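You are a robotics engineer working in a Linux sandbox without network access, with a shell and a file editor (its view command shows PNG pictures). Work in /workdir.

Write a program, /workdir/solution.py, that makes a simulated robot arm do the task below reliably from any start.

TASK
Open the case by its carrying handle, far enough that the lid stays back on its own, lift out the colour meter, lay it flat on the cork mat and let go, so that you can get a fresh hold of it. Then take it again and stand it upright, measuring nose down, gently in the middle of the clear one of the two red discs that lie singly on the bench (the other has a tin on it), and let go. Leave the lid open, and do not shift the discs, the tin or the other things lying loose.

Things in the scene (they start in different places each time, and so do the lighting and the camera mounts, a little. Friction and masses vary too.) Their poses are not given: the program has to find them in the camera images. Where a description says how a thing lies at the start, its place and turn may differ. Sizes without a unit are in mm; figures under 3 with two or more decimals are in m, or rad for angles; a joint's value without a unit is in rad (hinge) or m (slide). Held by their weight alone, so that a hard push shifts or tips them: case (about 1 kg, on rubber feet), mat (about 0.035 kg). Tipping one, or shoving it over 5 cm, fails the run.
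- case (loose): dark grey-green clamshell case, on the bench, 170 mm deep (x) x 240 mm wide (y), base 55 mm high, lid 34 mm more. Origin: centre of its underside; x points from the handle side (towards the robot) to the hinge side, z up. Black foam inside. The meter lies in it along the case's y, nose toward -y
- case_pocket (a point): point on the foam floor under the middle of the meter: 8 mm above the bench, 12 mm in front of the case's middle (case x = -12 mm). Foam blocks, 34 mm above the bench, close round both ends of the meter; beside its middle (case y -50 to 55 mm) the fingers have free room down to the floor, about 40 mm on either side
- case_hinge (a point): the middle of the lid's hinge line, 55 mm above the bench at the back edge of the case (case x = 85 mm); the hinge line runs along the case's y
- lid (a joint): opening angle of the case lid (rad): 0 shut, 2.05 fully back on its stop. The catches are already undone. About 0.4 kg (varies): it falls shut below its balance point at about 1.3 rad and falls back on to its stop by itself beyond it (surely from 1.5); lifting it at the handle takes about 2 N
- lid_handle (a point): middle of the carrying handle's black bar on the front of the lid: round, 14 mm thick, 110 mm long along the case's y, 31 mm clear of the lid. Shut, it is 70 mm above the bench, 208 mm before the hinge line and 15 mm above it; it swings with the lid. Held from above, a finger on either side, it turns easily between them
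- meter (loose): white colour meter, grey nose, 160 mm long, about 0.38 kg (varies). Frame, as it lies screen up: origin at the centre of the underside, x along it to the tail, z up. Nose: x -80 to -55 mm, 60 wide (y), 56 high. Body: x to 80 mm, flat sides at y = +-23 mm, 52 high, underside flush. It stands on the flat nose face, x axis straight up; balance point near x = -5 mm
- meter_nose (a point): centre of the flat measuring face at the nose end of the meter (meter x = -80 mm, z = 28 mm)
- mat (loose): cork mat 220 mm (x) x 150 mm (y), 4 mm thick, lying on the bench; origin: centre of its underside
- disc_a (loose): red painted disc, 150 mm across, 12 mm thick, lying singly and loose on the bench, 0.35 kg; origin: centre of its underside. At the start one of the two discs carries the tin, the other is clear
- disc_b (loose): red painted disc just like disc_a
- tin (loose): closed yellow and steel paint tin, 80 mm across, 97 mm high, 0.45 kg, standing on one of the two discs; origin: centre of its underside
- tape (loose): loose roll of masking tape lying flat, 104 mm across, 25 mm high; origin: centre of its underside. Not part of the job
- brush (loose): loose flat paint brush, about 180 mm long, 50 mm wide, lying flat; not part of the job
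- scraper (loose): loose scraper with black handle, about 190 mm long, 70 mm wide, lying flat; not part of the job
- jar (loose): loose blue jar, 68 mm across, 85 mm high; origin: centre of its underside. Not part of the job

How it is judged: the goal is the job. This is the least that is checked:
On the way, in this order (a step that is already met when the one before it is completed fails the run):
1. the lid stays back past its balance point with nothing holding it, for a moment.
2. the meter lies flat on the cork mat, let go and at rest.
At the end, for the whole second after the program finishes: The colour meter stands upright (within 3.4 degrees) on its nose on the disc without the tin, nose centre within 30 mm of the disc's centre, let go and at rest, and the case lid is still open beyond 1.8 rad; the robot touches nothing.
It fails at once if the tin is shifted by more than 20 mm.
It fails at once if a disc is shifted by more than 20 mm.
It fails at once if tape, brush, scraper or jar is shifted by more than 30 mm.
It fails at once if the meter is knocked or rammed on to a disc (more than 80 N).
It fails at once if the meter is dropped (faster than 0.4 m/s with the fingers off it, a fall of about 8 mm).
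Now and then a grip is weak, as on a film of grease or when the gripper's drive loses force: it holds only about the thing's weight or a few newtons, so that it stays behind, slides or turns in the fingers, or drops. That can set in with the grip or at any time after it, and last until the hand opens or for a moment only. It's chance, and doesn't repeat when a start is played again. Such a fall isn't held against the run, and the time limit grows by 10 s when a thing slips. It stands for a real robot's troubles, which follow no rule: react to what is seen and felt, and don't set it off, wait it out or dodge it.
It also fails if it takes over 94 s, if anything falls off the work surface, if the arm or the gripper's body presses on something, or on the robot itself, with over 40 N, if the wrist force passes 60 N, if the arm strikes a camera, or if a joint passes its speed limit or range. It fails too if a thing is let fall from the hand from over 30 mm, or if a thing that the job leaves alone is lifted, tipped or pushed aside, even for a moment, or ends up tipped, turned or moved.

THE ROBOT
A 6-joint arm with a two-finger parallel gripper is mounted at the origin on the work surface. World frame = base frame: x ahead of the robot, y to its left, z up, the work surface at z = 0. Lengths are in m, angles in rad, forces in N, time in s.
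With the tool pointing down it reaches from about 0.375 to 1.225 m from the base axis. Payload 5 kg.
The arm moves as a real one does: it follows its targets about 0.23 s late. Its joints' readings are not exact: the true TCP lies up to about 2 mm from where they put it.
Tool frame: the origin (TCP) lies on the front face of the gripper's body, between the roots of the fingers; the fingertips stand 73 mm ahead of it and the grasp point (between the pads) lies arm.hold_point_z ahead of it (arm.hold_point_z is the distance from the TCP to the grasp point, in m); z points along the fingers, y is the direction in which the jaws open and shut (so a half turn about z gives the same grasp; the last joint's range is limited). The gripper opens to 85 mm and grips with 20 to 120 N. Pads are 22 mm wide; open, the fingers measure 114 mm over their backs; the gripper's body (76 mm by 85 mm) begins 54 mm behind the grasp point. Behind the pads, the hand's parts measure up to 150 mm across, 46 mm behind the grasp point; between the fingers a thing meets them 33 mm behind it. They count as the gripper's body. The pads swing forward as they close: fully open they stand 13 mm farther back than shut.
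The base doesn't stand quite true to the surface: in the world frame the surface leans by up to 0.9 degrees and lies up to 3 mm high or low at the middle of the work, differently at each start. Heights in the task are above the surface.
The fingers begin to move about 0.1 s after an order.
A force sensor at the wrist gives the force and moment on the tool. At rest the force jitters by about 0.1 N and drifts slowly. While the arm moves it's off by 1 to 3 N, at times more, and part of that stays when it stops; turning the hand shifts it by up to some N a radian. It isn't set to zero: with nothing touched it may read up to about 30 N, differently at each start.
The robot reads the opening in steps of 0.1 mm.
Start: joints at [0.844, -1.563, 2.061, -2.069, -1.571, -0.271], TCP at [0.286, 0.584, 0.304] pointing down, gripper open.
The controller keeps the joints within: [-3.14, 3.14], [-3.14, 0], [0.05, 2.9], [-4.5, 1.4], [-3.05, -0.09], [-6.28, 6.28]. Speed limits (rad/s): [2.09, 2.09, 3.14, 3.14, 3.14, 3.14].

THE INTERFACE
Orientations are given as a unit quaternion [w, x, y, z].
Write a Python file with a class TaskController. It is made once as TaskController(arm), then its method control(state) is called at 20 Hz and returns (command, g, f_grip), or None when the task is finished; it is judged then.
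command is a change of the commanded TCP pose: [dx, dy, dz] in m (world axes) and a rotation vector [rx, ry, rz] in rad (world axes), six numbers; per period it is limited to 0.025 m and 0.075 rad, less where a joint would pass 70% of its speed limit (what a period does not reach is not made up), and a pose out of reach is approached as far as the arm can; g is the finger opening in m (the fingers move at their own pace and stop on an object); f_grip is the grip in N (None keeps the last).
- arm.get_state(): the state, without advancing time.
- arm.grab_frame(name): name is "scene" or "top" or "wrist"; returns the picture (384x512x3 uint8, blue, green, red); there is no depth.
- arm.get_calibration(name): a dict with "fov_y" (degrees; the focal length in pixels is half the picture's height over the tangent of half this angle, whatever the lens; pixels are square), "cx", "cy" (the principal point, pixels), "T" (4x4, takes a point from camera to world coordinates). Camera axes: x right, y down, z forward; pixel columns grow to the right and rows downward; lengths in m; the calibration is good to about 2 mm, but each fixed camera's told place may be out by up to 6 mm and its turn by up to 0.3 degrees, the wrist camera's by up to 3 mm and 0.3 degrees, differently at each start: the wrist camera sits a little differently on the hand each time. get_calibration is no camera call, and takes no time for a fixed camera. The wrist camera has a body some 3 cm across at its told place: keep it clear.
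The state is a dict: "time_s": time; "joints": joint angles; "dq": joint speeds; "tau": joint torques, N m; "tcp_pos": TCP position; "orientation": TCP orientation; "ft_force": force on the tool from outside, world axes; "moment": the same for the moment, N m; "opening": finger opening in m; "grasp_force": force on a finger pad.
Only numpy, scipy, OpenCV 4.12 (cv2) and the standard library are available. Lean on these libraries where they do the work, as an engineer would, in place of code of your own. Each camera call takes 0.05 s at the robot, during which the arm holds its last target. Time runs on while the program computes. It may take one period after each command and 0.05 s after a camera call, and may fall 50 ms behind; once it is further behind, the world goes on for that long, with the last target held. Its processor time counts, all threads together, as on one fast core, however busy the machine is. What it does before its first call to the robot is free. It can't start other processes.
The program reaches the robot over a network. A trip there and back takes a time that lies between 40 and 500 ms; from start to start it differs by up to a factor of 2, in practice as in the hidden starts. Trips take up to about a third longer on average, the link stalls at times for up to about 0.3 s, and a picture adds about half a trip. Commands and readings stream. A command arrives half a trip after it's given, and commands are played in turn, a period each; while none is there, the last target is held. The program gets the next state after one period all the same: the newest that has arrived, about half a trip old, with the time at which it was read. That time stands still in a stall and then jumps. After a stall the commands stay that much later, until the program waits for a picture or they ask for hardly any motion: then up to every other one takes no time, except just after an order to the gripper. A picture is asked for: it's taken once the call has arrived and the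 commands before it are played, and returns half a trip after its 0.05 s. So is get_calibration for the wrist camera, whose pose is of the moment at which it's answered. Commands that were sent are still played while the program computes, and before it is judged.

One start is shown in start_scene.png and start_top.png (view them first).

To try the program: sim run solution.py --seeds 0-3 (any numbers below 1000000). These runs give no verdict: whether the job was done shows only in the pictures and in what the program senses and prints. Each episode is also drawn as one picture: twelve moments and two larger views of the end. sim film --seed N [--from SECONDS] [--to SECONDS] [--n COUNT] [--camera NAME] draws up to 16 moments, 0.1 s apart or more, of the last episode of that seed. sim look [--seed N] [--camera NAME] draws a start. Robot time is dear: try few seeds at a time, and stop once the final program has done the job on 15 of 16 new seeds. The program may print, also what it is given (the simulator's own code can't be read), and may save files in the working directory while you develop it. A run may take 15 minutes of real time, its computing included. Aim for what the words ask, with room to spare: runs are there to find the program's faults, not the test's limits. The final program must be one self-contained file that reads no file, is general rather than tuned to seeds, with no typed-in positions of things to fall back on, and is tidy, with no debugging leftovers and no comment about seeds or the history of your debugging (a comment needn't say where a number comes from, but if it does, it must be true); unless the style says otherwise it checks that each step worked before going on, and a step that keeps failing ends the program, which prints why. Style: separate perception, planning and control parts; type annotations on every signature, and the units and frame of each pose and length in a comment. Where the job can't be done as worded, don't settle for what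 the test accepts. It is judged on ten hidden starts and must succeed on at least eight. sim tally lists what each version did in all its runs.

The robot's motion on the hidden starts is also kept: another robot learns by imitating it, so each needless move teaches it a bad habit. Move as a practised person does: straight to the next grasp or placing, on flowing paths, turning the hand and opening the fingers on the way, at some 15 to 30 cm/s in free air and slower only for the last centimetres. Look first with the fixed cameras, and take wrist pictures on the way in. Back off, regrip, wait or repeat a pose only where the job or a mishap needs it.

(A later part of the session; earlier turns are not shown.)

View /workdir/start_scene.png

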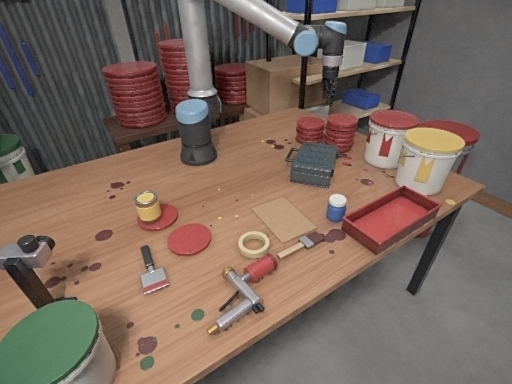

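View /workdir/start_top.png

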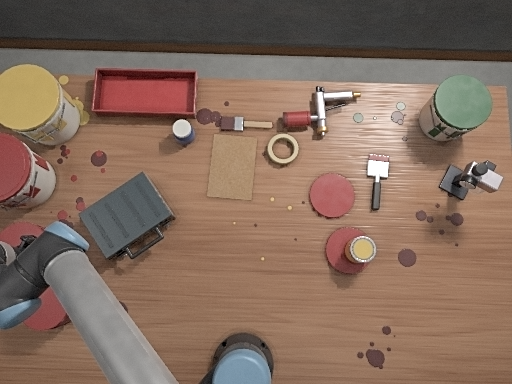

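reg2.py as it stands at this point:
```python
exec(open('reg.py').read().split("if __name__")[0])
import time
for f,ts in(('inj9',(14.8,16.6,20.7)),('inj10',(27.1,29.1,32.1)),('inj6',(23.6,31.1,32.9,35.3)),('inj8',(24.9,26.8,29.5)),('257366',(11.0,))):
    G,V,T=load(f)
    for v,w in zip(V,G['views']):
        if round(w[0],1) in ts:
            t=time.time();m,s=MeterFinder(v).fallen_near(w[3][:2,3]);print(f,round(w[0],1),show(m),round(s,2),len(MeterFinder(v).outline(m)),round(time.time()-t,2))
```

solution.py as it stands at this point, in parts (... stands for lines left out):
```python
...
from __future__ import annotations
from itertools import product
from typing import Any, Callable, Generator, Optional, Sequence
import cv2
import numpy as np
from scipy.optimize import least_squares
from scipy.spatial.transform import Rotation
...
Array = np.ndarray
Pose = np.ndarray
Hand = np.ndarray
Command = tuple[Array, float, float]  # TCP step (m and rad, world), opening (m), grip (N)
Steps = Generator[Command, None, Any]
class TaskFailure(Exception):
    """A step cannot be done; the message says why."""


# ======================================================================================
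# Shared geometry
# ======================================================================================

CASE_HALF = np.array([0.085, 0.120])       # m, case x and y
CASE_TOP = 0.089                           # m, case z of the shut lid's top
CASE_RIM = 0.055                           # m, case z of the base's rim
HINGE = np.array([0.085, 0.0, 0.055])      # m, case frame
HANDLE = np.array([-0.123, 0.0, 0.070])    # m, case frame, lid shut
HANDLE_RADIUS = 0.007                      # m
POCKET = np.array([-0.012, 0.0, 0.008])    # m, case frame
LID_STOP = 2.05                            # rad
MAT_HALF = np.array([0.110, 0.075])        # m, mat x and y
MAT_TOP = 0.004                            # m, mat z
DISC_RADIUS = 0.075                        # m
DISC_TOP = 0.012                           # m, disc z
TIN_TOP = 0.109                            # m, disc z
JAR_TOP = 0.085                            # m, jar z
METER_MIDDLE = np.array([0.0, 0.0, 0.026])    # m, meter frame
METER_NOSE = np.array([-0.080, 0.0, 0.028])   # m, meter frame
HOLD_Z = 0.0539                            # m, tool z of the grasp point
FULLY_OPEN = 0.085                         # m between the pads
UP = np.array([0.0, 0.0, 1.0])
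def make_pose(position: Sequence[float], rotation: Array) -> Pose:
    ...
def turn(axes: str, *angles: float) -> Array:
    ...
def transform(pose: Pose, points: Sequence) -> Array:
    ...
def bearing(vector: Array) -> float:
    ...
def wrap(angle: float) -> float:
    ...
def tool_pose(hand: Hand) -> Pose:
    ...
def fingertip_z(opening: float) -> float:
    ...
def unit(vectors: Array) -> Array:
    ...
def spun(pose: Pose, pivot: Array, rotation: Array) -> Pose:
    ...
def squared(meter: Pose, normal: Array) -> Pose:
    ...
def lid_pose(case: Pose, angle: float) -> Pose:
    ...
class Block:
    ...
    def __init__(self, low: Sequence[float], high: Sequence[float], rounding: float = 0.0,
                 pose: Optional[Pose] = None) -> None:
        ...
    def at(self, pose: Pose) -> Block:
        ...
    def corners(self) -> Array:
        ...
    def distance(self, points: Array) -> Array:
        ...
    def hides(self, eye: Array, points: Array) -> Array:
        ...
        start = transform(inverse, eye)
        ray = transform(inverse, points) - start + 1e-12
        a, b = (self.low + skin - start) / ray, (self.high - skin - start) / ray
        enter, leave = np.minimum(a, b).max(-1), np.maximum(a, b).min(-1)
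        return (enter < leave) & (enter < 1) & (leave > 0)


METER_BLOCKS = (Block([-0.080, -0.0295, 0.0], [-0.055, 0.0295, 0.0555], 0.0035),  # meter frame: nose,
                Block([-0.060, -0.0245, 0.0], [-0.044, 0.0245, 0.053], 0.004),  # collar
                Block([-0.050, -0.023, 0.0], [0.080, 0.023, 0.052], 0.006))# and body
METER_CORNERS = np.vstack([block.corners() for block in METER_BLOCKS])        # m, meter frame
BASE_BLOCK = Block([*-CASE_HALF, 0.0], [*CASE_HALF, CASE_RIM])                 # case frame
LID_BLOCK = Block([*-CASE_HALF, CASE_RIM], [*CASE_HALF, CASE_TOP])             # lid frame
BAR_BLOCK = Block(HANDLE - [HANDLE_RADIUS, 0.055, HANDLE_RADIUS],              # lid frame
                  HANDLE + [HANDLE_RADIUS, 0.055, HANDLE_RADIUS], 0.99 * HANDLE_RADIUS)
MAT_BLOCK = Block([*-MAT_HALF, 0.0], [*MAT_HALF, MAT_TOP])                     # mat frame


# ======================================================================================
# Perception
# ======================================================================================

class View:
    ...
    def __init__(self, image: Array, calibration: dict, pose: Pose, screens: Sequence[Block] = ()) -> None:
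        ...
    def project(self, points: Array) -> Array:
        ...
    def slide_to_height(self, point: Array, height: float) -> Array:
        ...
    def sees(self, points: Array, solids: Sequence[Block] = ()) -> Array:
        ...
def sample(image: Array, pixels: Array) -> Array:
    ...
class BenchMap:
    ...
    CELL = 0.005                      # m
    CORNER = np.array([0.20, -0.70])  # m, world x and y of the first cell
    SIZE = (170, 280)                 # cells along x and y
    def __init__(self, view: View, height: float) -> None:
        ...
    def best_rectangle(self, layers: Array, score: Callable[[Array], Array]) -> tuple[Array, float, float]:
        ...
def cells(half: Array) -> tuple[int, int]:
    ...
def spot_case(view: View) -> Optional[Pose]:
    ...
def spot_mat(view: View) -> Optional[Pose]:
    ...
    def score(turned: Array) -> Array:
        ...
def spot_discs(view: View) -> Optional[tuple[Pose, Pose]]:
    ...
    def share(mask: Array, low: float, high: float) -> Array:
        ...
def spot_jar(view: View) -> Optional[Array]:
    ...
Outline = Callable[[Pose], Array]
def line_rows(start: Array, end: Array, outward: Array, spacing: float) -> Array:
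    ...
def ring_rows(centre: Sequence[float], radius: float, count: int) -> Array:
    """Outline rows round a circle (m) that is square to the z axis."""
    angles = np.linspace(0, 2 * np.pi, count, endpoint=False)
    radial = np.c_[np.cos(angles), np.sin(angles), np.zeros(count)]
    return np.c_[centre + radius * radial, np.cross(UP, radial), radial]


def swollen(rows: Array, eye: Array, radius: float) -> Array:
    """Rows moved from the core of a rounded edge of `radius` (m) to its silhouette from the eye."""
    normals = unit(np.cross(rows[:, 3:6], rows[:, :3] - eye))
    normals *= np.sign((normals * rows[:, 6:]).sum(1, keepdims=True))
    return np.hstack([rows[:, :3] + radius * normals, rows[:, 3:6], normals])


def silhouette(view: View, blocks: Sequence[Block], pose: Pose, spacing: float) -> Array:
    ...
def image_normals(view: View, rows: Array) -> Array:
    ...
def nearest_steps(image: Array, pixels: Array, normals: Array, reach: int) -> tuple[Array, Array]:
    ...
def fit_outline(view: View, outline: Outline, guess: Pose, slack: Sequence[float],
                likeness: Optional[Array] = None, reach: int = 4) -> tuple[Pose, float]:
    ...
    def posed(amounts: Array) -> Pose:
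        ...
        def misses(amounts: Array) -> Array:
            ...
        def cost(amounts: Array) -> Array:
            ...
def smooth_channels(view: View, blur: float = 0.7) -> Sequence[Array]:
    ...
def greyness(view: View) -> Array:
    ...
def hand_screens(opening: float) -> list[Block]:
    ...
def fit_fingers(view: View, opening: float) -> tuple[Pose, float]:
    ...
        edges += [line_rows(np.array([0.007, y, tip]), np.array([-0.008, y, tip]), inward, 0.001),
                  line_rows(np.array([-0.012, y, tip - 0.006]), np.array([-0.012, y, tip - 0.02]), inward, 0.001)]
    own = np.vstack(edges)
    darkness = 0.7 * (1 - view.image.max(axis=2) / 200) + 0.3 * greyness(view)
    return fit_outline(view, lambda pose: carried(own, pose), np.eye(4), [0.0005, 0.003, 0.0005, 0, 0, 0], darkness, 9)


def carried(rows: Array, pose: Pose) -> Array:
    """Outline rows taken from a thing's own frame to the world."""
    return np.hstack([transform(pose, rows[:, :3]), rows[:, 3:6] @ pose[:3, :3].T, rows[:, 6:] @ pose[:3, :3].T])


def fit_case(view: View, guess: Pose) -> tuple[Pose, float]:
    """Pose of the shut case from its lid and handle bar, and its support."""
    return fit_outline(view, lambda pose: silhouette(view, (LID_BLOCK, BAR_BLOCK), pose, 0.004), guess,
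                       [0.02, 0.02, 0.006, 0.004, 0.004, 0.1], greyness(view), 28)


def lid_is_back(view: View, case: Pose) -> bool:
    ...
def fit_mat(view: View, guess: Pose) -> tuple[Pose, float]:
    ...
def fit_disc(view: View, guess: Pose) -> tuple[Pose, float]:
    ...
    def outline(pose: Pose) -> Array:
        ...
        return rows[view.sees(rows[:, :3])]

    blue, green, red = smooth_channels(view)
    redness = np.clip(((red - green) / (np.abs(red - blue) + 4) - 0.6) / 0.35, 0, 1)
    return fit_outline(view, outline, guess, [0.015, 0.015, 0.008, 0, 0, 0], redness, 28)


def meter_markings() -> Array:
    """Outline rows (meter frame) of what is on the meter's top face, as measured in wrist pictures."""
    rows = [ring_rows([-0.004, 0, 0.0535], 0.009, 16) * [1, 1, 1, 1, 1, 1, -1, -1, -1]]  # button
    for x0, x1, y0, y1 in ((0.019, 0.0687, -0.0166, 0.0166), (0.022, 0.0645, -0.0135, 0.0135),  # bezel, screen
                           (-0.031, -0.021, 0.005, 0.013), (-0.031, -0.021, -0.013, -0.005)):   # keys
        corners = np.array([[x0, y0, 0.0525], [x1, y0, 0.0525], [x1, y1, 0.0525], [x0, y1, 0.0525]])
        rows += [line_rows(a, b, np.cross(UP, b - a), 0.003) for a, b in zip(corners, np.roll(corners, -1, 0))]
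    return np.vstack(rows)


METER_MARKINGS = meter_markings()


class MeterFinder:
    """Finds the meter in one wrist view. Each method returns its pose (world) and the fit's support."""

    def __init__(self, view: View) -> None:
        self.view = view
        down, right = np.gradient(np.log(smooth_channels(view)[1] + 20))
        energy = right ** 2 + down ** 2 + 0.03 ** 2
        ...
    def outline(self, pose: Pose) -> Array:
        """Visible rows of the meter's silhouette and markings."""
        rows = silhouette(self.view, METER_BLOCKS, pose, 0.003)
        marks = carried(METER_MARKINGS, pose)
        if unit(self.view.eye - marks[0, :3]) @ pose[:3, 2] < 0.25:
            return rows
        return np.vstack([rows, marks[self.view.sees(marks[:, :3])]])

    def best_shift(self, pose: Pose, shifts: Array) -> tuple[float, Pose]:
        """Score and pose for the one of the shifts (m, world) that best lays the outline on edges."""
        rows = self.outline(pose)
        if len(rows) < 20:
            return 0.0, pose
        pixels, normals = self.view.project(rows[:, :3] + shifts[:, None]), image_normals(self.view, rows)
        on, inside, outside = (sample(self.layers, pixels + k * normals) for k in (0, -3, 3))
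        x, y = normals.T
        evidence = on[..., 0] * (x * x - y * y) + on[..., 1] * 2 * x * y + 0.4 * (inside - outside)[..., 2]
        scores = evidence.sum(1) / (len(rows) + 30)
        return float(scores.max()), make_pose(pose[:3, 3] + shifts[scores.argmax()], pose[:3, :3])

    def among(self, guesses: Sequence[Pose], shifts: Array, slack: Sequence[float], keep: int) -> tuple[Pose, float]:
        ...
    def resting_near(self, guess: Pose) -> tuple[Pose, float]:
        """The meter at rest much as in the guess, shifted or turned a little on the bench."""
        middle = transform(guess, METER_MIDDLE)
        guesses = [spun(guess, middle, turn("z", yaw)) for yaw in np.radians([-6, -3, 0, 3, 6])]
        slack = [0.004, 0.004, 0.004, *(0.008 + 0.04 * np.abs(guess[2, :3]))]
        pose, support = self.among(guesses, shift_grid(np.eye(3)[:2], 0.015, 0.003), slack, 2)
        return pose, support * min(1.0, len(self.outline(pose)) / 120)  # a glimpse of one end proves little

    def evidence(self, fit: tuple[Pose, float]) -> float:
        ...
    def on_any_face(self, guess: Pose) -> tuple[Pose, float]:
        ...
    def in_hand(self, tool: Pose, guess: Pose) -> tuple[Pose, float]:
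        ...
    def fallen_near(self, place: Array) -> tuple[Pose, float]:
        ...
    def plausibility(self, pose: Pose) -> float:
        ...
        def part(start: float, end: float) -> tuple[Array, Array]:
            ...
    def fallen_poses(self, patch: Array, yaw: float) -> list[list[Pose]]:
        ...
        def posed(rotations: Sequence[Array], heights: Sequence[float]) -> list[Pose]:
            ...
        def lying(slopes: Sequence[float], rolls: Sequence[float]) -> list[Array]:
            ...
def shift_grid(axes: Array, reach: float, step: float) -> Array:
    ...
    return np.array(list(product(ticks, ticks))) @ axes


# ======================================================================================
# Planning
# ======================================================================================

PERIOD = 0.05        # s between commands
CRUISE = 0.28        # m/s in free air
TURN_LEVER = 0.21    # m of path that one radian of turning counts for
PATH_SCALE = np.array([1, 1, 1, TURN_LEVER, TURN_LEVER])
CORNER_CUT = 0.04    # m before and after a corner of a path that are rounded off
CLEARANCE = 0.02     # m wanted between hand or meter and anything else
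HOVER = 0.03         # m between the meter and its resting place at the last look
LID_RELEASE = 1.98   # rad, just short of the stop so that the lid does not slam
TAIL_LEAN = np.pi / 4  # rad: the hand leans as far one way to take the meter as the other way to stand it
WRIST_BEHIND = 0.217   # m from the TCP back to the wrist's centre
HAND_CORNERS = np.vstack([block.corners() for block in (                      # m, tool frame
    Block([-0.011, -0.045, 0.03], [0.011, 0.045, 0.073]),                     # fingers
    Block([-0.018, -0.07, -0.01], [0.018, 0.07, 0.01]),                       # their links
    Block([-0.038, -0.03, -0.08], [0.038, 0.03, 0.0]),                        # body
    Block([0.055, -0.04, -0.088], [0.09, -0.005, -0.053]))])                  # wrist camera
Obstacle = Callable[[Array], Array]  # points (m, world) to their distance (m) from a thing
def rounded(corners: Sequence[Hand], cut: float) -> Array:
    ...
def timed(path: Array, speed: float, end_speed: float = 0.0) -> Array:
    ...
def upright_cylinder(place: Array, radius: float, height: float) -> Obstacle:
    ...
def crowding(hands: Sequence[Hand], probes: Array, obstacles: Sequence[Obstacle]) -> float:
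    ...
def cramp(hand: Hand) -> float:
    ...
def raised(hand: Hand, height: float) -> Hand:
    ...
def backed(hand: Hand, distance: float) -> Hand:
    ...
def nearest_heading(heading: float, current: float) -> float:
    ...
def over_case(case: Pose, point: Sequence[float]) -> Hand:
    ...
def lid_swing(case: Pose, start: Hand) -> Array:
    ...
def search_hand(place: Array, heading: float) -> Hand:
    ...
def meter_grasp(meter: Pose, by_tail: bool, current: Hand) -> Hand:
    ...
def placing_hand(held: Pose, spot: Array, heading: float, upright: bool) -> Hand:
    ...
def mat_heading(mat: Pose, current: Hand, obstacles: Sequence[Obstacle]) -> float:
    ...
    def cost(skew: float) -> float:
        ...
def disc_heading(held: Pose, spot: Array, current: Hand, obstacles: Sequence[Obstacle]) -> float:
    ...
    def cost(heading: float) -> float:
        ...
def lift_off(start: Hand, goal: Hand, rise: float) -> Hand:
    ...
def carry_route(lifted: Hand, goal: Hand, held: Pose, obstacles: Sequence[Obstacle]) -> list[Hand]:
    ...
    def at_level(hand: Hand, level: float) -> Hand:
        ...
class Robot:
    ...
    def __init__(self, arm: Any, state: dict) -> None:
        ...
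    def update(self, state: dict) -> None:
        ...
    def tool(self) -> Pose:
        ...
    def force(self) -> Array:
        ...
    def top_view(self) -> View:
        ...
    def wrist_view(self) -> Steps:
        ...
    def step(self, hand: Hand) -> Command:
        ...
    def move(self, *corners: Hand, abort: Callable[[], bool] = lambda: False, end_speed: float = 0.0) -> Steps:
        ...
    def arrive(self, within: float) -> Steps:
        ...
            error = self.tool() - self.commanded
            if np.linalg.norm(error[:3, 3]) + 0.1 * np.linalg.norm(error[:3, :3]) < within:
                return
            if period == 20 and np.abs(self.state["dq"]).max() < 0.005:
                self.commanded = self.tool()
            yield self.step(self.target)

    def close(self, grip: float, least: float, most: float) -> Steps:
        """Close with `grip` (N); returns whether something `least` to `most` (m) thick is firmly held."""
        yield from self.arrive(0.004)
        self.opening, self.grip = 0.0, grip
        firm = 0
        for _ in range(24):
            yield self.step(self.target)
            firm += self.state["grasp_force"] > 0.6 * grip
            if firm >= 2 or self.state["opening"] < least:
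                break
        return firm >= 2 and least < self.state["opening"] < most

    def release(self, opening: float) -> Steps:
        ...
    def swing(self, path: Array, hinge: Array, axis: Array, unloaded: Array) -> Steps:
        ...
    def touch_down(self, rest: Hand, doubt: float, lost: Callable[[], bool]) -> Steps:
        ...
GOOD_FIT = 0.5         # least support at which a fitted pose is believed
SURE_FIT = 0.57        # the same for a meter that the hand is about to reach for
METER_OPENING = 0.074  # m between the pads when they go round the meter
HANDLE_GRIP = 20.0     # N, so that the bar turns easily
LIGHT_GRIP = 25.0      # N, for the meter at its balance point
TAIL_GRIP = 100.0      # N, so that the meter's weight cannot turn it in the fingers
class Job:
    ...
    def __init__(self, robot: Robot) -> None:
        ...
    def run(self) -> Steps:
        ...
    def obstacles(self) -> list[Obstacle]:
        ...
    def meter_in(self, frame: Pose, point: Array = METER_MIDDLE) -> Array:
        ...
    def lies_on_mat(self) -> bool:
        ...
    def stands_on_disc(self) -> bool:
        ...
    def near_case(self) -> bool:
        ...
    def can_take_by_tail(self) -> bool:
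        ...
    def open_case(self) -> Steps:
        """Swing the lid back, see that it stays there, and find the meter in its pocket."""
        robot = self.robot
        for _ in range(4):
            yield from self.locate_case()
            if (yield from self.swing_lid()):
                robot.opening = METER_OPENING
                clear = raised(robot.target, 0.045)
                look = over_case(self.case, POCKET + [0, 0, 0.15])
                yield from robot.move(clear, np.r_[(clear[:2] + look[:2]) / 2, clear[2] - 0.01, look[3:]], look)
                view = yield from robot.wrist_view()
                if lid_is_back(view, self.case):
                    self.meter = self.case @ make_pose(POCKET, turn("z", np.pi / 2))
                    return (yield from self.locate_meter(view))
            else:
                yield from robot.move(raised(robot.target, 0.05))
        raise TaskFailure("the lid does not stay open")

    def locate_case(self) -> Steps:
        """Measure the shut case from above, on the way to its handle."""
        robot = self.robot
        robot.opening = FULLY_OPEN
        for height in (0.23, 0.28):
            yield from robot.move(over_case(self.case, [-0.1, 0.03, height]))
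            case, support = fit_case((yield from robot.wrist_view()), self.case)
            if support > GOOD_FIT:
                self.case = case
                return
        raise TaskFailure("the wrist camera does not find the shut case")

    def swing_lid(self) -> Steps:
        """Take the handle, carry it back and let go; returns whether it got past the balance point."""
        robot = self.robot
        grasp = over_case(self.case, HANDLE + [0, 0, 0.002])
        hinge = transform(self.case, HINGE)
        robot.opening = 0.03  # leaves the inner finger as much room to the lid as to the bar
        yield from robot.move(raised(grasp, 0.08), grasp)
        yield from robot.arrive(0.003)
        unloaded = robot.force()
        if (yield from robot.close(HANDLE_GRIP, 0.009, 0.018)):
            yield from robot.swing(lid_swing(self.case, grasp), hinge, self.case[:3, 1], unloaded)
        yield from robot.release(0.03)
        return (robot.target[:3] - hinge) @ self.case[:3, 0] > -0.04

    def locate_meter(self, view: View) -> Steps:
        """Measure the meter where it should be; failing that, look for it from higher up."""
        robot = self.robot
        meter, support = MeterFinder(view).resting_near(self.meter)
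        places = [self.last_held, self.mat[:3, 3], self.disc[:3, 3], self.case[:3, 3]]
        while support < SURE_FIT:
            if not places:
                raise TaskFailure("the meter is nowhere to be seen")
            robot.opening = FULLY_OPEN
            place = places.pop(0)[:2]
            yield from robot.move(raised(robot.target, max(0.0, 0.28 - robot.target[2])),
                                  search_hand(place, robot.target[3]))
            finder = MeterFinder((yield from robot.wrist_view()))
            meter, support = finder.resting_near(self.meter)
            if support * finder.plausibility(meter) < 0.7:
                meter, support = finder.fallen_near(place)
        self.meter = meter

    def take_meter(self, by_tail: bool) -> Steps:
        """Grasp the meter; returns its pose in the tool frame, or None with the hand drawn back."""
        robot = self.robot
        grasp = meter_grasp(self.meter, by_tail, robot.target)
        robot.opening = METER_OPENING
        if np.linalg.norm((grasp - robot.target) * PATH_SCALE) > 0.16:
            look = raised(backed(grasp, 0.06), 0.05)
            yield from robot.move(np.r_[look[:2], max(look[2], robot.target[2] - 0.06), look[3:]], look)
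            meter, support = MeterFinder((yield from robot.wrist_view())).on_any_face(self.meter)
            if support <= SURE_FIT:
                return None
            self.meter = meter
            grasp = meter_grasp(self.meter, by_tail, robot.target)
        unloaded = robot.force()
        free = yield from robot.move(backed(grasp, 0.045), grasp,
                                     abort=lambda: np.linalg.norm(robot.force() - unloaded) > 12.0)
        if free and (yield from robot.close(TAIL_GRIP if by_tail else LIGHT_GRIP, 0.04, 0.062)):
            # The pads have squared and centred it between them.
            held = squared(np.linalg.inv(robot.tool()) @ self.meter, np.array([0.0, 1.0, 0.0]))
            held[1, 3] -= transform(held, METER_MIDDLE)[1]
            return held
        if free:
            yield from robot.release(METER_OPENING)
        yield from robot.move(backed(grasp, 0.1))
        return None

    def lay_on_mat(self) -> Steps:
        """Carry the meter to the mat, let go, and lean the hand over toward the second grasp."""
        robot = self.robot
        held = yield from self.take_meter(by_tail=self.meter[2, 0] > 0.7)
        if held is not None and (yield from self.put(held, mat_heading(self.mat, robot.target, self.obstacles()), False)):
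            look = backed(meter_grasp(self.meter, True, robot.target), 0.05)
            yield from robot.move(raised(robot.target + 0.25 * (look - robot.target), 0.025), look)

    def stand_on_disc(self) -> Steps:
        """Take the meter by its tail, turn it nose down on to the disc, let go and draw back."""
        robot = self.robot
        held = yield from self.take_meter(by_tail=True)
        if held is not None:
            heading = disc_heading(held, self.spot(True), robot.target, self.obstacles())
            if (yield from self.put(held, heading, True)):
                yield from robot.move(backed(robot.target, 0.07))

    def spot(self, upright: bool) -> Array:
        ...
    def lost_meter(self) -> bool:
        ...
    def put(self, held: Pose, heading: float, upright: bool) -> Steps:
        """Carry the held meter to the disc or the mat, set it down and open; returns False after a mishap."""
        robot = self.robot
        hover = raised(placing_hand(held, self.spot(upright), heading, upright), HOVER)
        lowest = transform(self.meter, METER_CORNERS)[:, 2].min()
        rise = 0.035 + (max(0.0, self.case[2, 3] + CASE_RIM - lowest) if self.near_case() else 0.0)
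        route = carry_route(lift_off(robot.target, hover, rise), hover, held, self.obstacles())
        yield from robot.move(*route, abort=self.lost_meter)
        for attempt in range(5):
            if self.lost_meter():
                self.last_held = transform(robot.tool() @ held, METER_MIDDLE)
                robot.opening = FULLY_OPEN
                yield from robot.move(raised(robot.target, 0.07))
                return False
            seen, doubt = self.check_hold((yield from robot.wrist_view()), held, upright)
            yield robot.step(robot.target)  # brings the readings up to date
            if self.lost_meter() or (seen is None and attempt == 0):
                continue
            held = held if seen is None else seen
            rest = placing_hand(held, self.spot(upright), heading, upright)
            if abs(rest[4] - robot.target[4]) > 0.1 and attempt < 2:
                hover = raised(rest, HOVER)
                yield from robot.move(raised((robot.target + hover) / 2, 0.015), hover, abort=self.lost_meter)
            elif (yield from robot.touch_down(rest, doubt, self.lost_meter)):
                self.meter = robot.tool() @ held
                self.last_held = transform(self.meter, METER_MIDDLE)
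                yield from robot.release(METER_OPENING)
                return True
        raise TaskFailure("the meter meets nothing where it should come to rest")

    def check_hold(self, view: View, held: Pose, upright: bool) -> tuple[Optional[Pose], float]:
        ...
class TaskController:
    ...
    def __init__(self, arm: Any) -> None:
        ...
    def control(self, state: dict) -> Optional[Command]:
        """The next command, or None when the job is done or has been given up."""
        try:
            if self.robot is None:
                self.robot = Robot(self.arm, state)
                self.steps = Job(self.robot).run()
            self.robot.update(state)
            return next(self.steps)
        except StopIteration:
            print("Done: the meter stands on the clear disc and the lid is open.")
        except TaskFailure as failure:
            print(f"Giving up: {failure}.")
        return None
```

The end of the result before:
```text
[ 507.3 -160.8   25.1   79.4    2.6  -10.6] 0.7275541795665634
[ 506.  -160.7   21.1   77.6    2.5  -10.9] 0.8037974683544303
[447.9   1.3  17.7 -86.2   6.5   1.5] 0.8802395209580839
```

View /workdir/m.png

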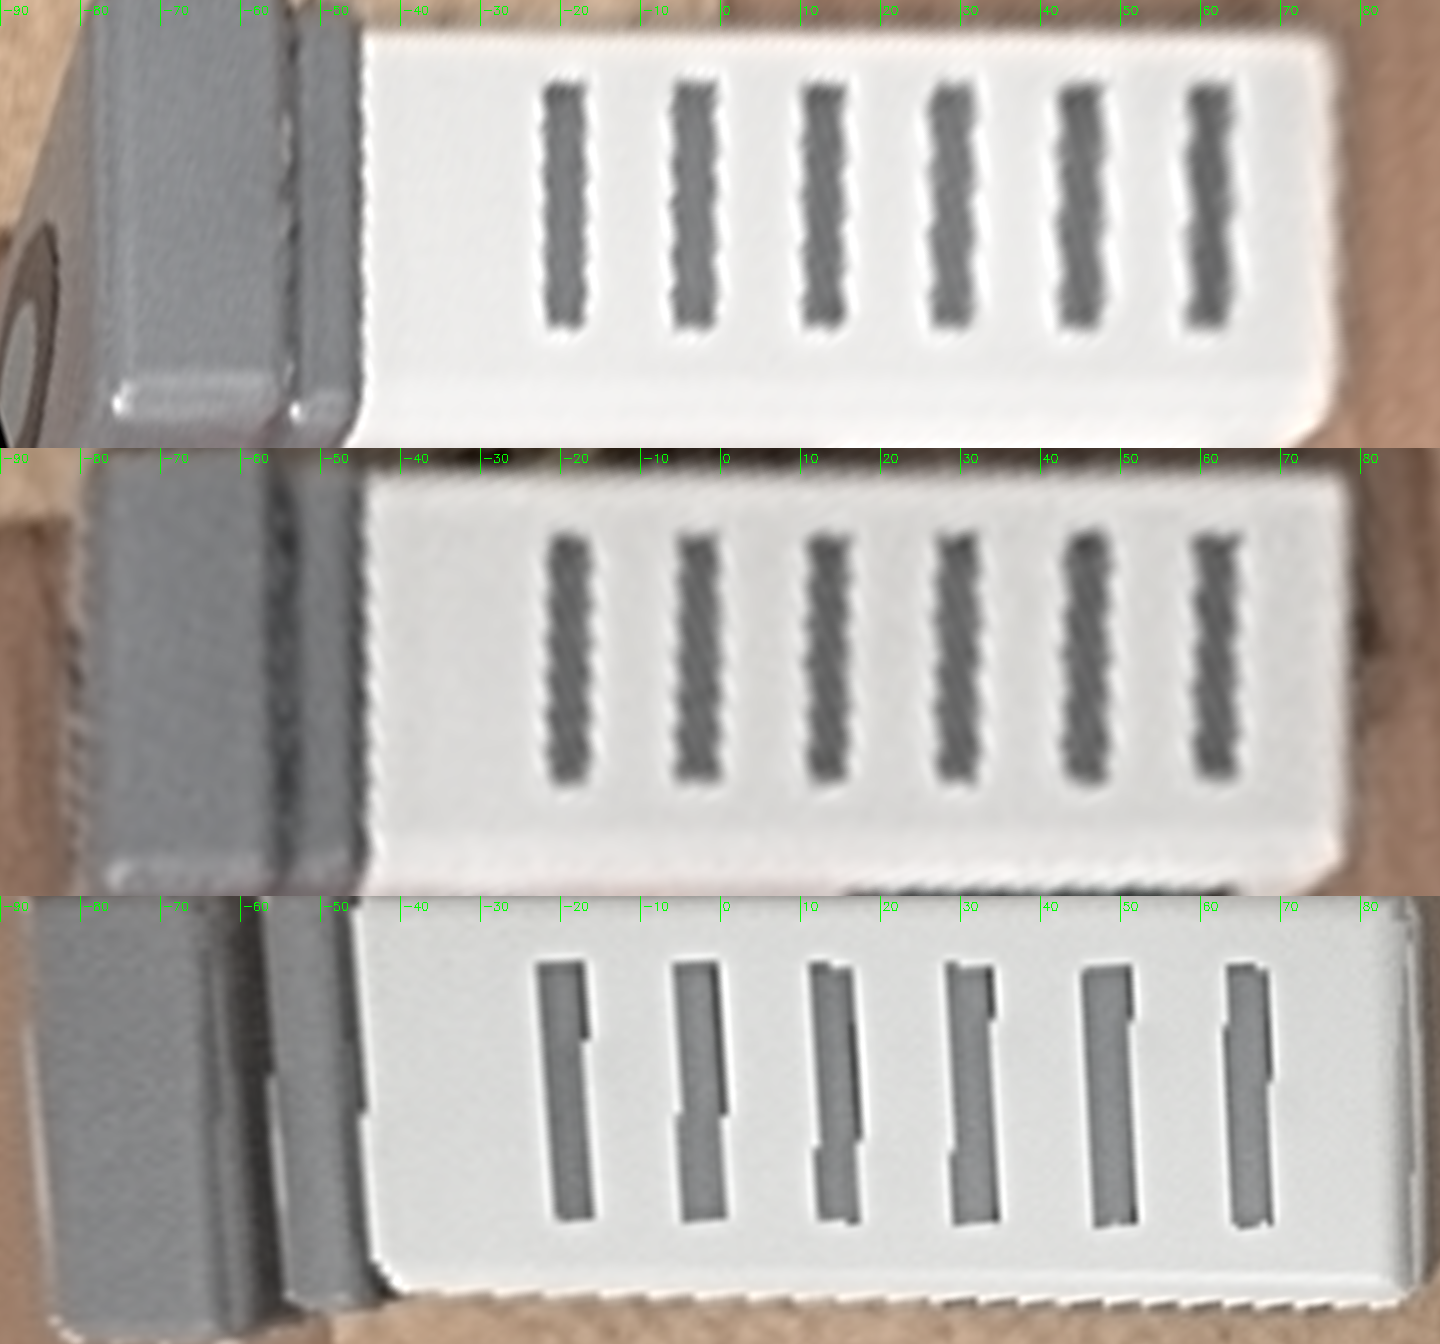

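```bash
cd /workdir; python3 - <<'E'
exec(open('ed.py').read())
between("def meter_markings","METER_MARKINGS =",'''def meter_markings() -> list[tuple[Array, Array]]:
    """Normal and outline rows (m, meter frame) of each marked face, as measured in wrist pictures."""
    def frame(corners: Sequence[Sequence[float]]) -> Array:
        points = np.array(corners)
        return np.vstack([line_rows(a, b, points.mean(0) - (a + b) / 2, 0.003)
                          for a, b in zip(points, np.roll(points, -1, axis=0))])

    top = [ring_rows([-0.004, 0, 0.0535], 0.009, 16) * [1, 1, 1, 1, 1, 1, -1, -1, -1]]           # button
    for x0, x1, y0, y1 in ((0.019, 0.0687, -0.0166, 0.0166), (0.022, 0.0645, -0.0135, 0.0135),  # bezel, screen
                           (-0.031, -0.021, 0.005, 0.013), (-0.031, -0.021, -0.013, -0.005)):   # keys
        top.append(frame([[x0, y0, 0.0525], [x1, y0, 0.0525], [x1, y1, 0.0525], [x0, y1, 0.0525]]))
    faces = [(UP, np.vstack(top))]
    for y in (-0.023, 0.023):
        ribs = [frame([[x, y, 0.011], [x + 0.005, y, 0.011], [x + 0.005, y, 0.041], [x, y, 0.041]])
                for x in -0.0215 + 0.016 * np.arange(6)]
        faces.append((np.array([0, np.sign(y), 0]), np.vstack(ribs)))
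    return faces


''')
between("        rows = silhouette(self.view, METER_BLOCKS, pose, 0.003)","    def best_shift",'''        parts = [silhouette(self.view, METER_BLOCKS, pose, 0.003)]
        for normal, own in METER_MARKINGS:
            rows = carried(own, pose)
            if unit(self.view.eye - rows[:, :3].mean(0)) @ pose[:3, :3] @ normal > 0.3:
                parts.append(rows[self.view.sees(rows[:, :3])])
        return np.vstack(parts)

''')
rep("shift_grid(np.eye(3)[:2], 0.015, 0.003), slack, 2)","shift_grid(np.eye(3)[:2], 0.014, 0.002), slack, 2)")
rep('''        if held is not None and (yield from self.put(held, mat_heading(self.mat, robot.target, self.obstacles()), False)):
''','''        if held is None:
            return
        if (yield from self.put(held, mat_heading(self.mat, robot.target, self.obstacles()), upright=False)):
''')
rep('''        if held is not None:
            heading = disc_heading(held, self.spot(True), robot.target, self.obstacles())
            if (yield from self.put(held, heading, True)):
                yield from robot.move(backed(robot.target, 0.07))''','''        if held is None:
            return
        heading = disc_heading(held, self.spot(upright=True), robot.target, self.obstacles())
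        if (yield from self.put(held, heading, upright=True)):
            yield from robot.move(backed(robot.target, 0.07))''')
rep("    def close(self, grip: float, least: float, most: float) -> Steps:","    def close(self, grip: float, least: float, most: float) -> Steps:")
rep("        yield from robot.arrive(0.003)\n","        yield from robot.arrive(0.004)\n")
rep('"""Finds the meter in one wrist view. Each method returns its pose (world) and the fit\'s support."""','"""Finds the meter in one wrist view. A fit is its pose (world) and the support for that pose."""')
i=s.index("def carried");j=s.index("def fit_case");c=s[i:j];s=s[:i]+s[j:];rep("def swollen",c+"def swollen")
between("CASE_HALF = ","UP = ",'''CASE_HALF = np.array([0.085, 0.120])         # m, half sizes along the case's x and y
CASE_TOP = 0.089                             # m, case z of the shut lid's top
CASE_RIM = 0.055                             # m, case z of the base's rim
HINGE = np.array([0.085, 0.0, 0.055])        # m, case frame
HANDLE = np.array([-0.123, 0.0, 0.070])      # m, case frame, lid shut
HANDLE_RADIUS = 0.007                        # m
POCKET = np.array([-0.012, 0.0, 0.008])      # m, case frame
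LID_STOP = 2.05                              # rad
MAT_HALF = np.array([0.110, 0.075])          # m, half sizes along the mat's x and y
MAT_TOP = 0.004                              # m, mat z
DISC_RADIUS = 0.075                          # m
DISC_TOP = 0.012                             # m, disc z
TIN_TOP = 0.109                              # m, disc z
JAR_TOP = 0.085                              # m, jar z
METER_MIDDLE = np.array([0.0, 0.0, 0.026])   # m, meter frame
METER_NOSE = np.array([-0.080, 0.0, 0.028])  # m, meter frame
HOLD_Z = 0.0539                              # m, tool z of the grasp point (arm.hold_point_z)
FULLY_OPEN = 0.085                           # m between the pads
''')
between("METER_BLOCKS = ","\n\n# =====",'''METER_BLOCKS = (Block([-0.080, -0.0295, 0.0], [-0.055, 0.0295, 0.0555], 0.0035),  # meter frame: nose,
                Block([-0.060, -0.0245, 0.0], [-0.044, 0.0245, 0.053], 0.004),    # collar
                Block([-0.050, -0.023, 0.0], [0.080, 0.023, 0.052], 0.006))       # and body
METER_CORNERS = np.vstack([block.corners() for block in METER_BLOCKS])            # m, meter frame
BASE_BLOCK = Block([*-CASE_HALF, 0.0], [*CASE_HALF, CASE_RIM])                    # case frame
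LID_BLOCK = Block([*-CASE_HALF, CASE_RIM], [*CASE_HALF, CASE_TOP])                # lid frame
BAR_BLOCK = Block(HANDLE - [HANDLE_RADIUS, 0.055, HANDLE_RADIUS],                 # lid frame
                  HANDLE + [HANDLE_RADIUS, 0.055, HANDLE_RADIUS], 0.99 * HANDLE_RADIUS)
MAT_BLOCK = Block([*-MAT_HALF, 0.0], [*MAT_HALF, MAT_TOP])                        # mat frame
''')
between("PERIOD = ","TAIL_LEAN =",'''PERIOD = 0.05          # s between commands
CRUISE = 0.28          # m/s in free air
TURN_LEVER = 0.21      # m of path that one radian of turning counts for
PATH_SCALE = np.array([1, 1, 1, TURN_LEVER, TURN_LEVER])
CORNER_CUT = 0.04      # m before and after a corner of a path that are rounded off
CLEARANCE = 0.02       # m wanted between hand or meter and anything else
HOVER = 0.03           # m between the meter and its resting place at the last look
LID_RELEASE = 1.98     # rad, just short of the stop so that the lid does not slam
''')
save()
E
sed -i "s/('257366',(11.0,))/('inj9b',(17.1,23.9,37.2))/" reg2.py; python3 reg2.py; sed -i 's/for hw,r in.*/for hw,r in((23,6),):/' reg.py; python3 reg.py
python3 - <<'E'
import ast
t=ast.parse(open('/workdir/solution.py').read())
names={n.id for n in ast.walk(t) if isinstance(n,ast.Name) and isinstance(n.ctx,ast.Load)}|{n.attr for n in ast.walk(t) if isinstance(n,ast.Attribute)}
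for n in ast.walk(t):
    if isinstance(n,ast.FunctionDef):
        if n.returns is None or any(a.annotation is None and a.arg!='self' for a in n.args.args):print('untyped',n.name)
        if n.name not in names:print('unused',n.name)
for n in t.body:
    if isinstance(n,ast.Assign) and n.targets[0].id not in names:print('unused',n.targets[0].id)
E
awk 'length>120{print FNR}' solution.py
```

```text
inj9 14.8 [464.4 264.3  19.5  -5.   -2.3  76.9] 0.46 220 4.7
inj9 16.6 [461.5 241.4  33.8  -4.8  20.6  80.1] 0.77 297 1.03
inj9 20.7 [404.2 172.1  53.5  89.4  -5.9   0.9] 0.0 42 4.21
inj10 27.1 [ 693.5 -219.9   86.7 -126.5  -85.5 -163.3] 0.51 300 4.56
inj10 29.1 [ 645.7 -276.4   89.6  101.6  -88.5  154.6] 0.57 111 4.28
inj10 32.1 [ 684.5 -255.    88.2   -0.4  -89.7  -12.3] 0.85 331 4.75
inj6 23.6 [526.4 239.5   8.5   1.2  -1.8 119.3] 0.83 142 1.88
inj6 31.1 [ 414.8   36.3   74.6  -92.7  -33.  -127.4] 0.0 39 3.71
inj6 32.9 [445.6  39.4  -1.2   1.9  -2.8  49.8] 0.72 285 1.91
inj6 35.3 [446.7  35.1   4.2  -1.1  -0.6  50.1] 0.79 298 0.95
inj8 24.9 [ 506.9 -161.    25.5   79.4    2.6  -10.6] 0.82 455 1.21
inj8 26.8 [ 504.7 -161.5   28.    81.6    3.4  -10.5] 0.89 296 1.05
inj8 29.5 [ 497.3 -214.1   36.1  -98.9    2.2  -10.9] 0.78 303 1.65
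inj9b 17.1 [458.2 252.   50.2 -73.5  15.   64. ] 0.94 254 1.05
inj9b 23.9 [458.8 251.7  50.8 -73.4  15.5  64.5] 0.94 254 1.03
inj9b 37.2 [ 461.9   17.7   86.8 -177.9  -34.    -0.4] 0.6 132 4.31
23 6
556934 case dz -1.5 0.87 | hand dz -0.3 0.73 vs touch +1.4 | mat dz +0.3 0.91
167592 case dz +0.8 0.86 | hand dz +1.2 0.72 vs touch +1.6 | mat dz +1.4 0.91
41468 case dz +0.7 0.86 | hand dz -4.5 0.84 vs touch +0.7 | mat dz +0.1 0.88
510162 case dz -0.0 0.82 | hand dz +0.4 0.73 vs touch +1.8 | mat dz +2.2 0.87
1260535 case dz +1.4 0.82 | hand dz +1.4 0.68 vs touch +2.0 | mat dz +3.8 0.82
257366 case dz -1.3 0.85 | hand dz -2.8 0.72 vs touch +0.8 | mat dz +3.6 0.89
576765 case dz +1.7 0.85 | hand dz -5.4 0.80
unused __init__
unused __init__
unused __init__
unused __init__
unused __init__
unused __init__
unused __init__
unused control
```

```bash
cd /workdir; python3 - <<'E'
exec(open('ed.py').read())
rep('''                self.last_held = transform(robot.tool() @ held, METER_MIDDLE)
''','''                print("The meter has slipped out of the fingers.")
                self.last_held = transform(robot.tool() @ held, METER_MIDDLE)
''')
rep('''                hover = raised(rest, HOVER)
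''','''                print("The meter has turned in the fingers.")
                hover = raised(rest, HOVER)
''')
rep('''                yield from robot.move(raised(robot.target, 0.05))
        raise''','''                yield from robot.move(raised(robot.target, 0.05))
            print("The lid did not stay back.")
        raise''')
rep('''        if free:
            yield from robot.release''','''        print("No firm hold of the meter.")
        if free:
            yield from robot.release''')
rep('''            robot.opening = FULLY_OPEN
            place =''','''            print("Looking for the meter.")
            robot.opening = FULLY_OPEN
            place =''')
rep('''open")
                return
''','''open")
                offset = np.linalg.norm(self.meter_in(self.disc, METER_NOSE)[:2])
                print(f"Done: the meter stands {1000 * offset:.0f} mm from the clear disc's centre; the lid is open.")
                return
''')
rep('''            return next(self.steps)
        except StopIteration:
            print("Done: the meter stands on the clear disc and the lid is open.")
        except TaskFailure as failure:
            print(f"Giving up: {failure}.")
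        return None''','''            return next(self.steps, None)
        except TaskFailure as failure:
            print(f"Giving up: {failure}.")
            return None''')
save()
E
python3 -c "import solution" && sim run solution.py --seeds 200-207
```

```text
seed 200: ran (36.07 s, 1.09 s of it while the program computed)
  peaks (forces smoothed over 0.04 s; joint_speed as a share of its limit): {'wrist_N': 15.82, 'joint_speed': 0.42}
  printed:
    The meter has slipped out of the fingers.
    Done: the meter stands 2 mm from the clear disc's centre; the lid is open.
seed 201: ran (29.3 s, 0.53 s of it while the program computed)
  peaks (forces smoothed over 0.04 s; joint_speed as a share of its limit): {'wrist_N': 25.63, 'joint_speed': 0.4}
  printed:
    Done: the meter stands 4 mm from the clear disc's centre; the lid is open.
seed 202: ran (29.56 s, 0.53 s of it while the program computed)
  peaks (forces smoothed over 0.04 s; joint_speed as a share of its limit): {'wrist_N': 26.06, 'joint_speed': 0.43}
  printed:
    Done: the meter stands 2 mm from the clear disc's centre; the lid is open.
seed 203: ran (31.07 s, 0.59 s of it while the program computed)
  peaks (forces smoothed over 0.04 s; joint_speed as a share of its limit): {'wrist_N': 24.88, 'joint_speed': 0.41}
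  printed:
    Done: the meter stands 2 mm from the clear disc's centre; the lid is open.
seed 204: ran (29.17 s, 0.58 s of it while the program computed)
  peaks (forces smoothed over 0.04 s; joint_speed as a share of its limit): {'wrist_N': 23.96, 'joint_speed': 0.41}
  printed:
    Done: the meter stands 2 mm from the clear disc's centre; the lid is open.
seed 205: ran (30.0 s, 0.89 s of it while the program computed)
  peaks (forces smoothed over 0.04 s; joint_speed as a share of its limit): {'wrist_N': 19.2, 'joint_speed': 0.42}
  printed:
    Done: the meter stands 2 mm from the clear disc's centre; the lid is open.
seed 206: ran (29.32 s, 0.55 s of it while the program computed)
  peaks (forces smoothed over 0.04 s; joint_speed as a share of its limit): {'wrist_N': 19.94, 'joint_speed': 0.38}
  printed:
    Done: the meter stands 5 mm from the clear disc's centre; the lid is open.
seed 207: ran (30.5 s, 0.61 s of it while the program computed)
  peaks (forces smoothed over 0.04 s; joint_speed as a share of its limit): {'wrist_N': 16.81, 'joint_speed': 0.42}
  printed:
    Done: the meter stands 2 mm from the clear disc's centre; the lid is open.
seed 200 drawn, picture: /workdir/pics/film_32_200.png
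seed 201 drawn, picture: /workdir/pics/film_32_201.png
seed 202 drawn, picture: /workdir/pics/film_32_202.png
seed 203 drawn, picture: /workdir/pics/film_32_203.png
seed 204 drawn, picture: /workdir/pics/film_32_204.png
seed 205 drawn, picture: /workdir/pics/film_32_205.png
seed 206 drawn, picture: /workdir/pics/film_32_206.png
seed 207 drawn, picture: /workdir/pics/film_32_207.png
8 run
```

View /workdir/pics/film_32_200.png

```bash
cd /workdir; cat > ends.py <<'E'
import cv2,numpy as np,sys,subprocess,glob
O=[]
for s in range(int(sys.argv[1]),int(sys.argv[1])+8):
    f=cv2.imread(sorted(glob.glob(f'pics/film_*_{s}.png'))[-1]);e=cv2.resize(f[675:,600:],(512,384),interpolation=cv2.INTER_AREA)
    a=cv2.imread(subprocess.run(['sim','look','--seed',str(s),'--camera','top'],capture_output=True,text=True).stdout.split()[1])
    d=np.clip(3*cv2.absdiff(cv2.GaussianBlur(a,(0,0),1),cv2.GaussianBlur(e,(0,0),.9)).astype(int),0,255).astype('uint8')
    cv2.putText(e,str(s),(5,60),0,.8,(0,255,255),2);O.append(np.hstack([e[35:],d[35:]]))
cv2.imwrite('m.png',np.vstack([np.hstack(O[k:k+2]) for k in range(0,8,2)]))
E
python3 ends.py 200
```

View /workdir/m.png

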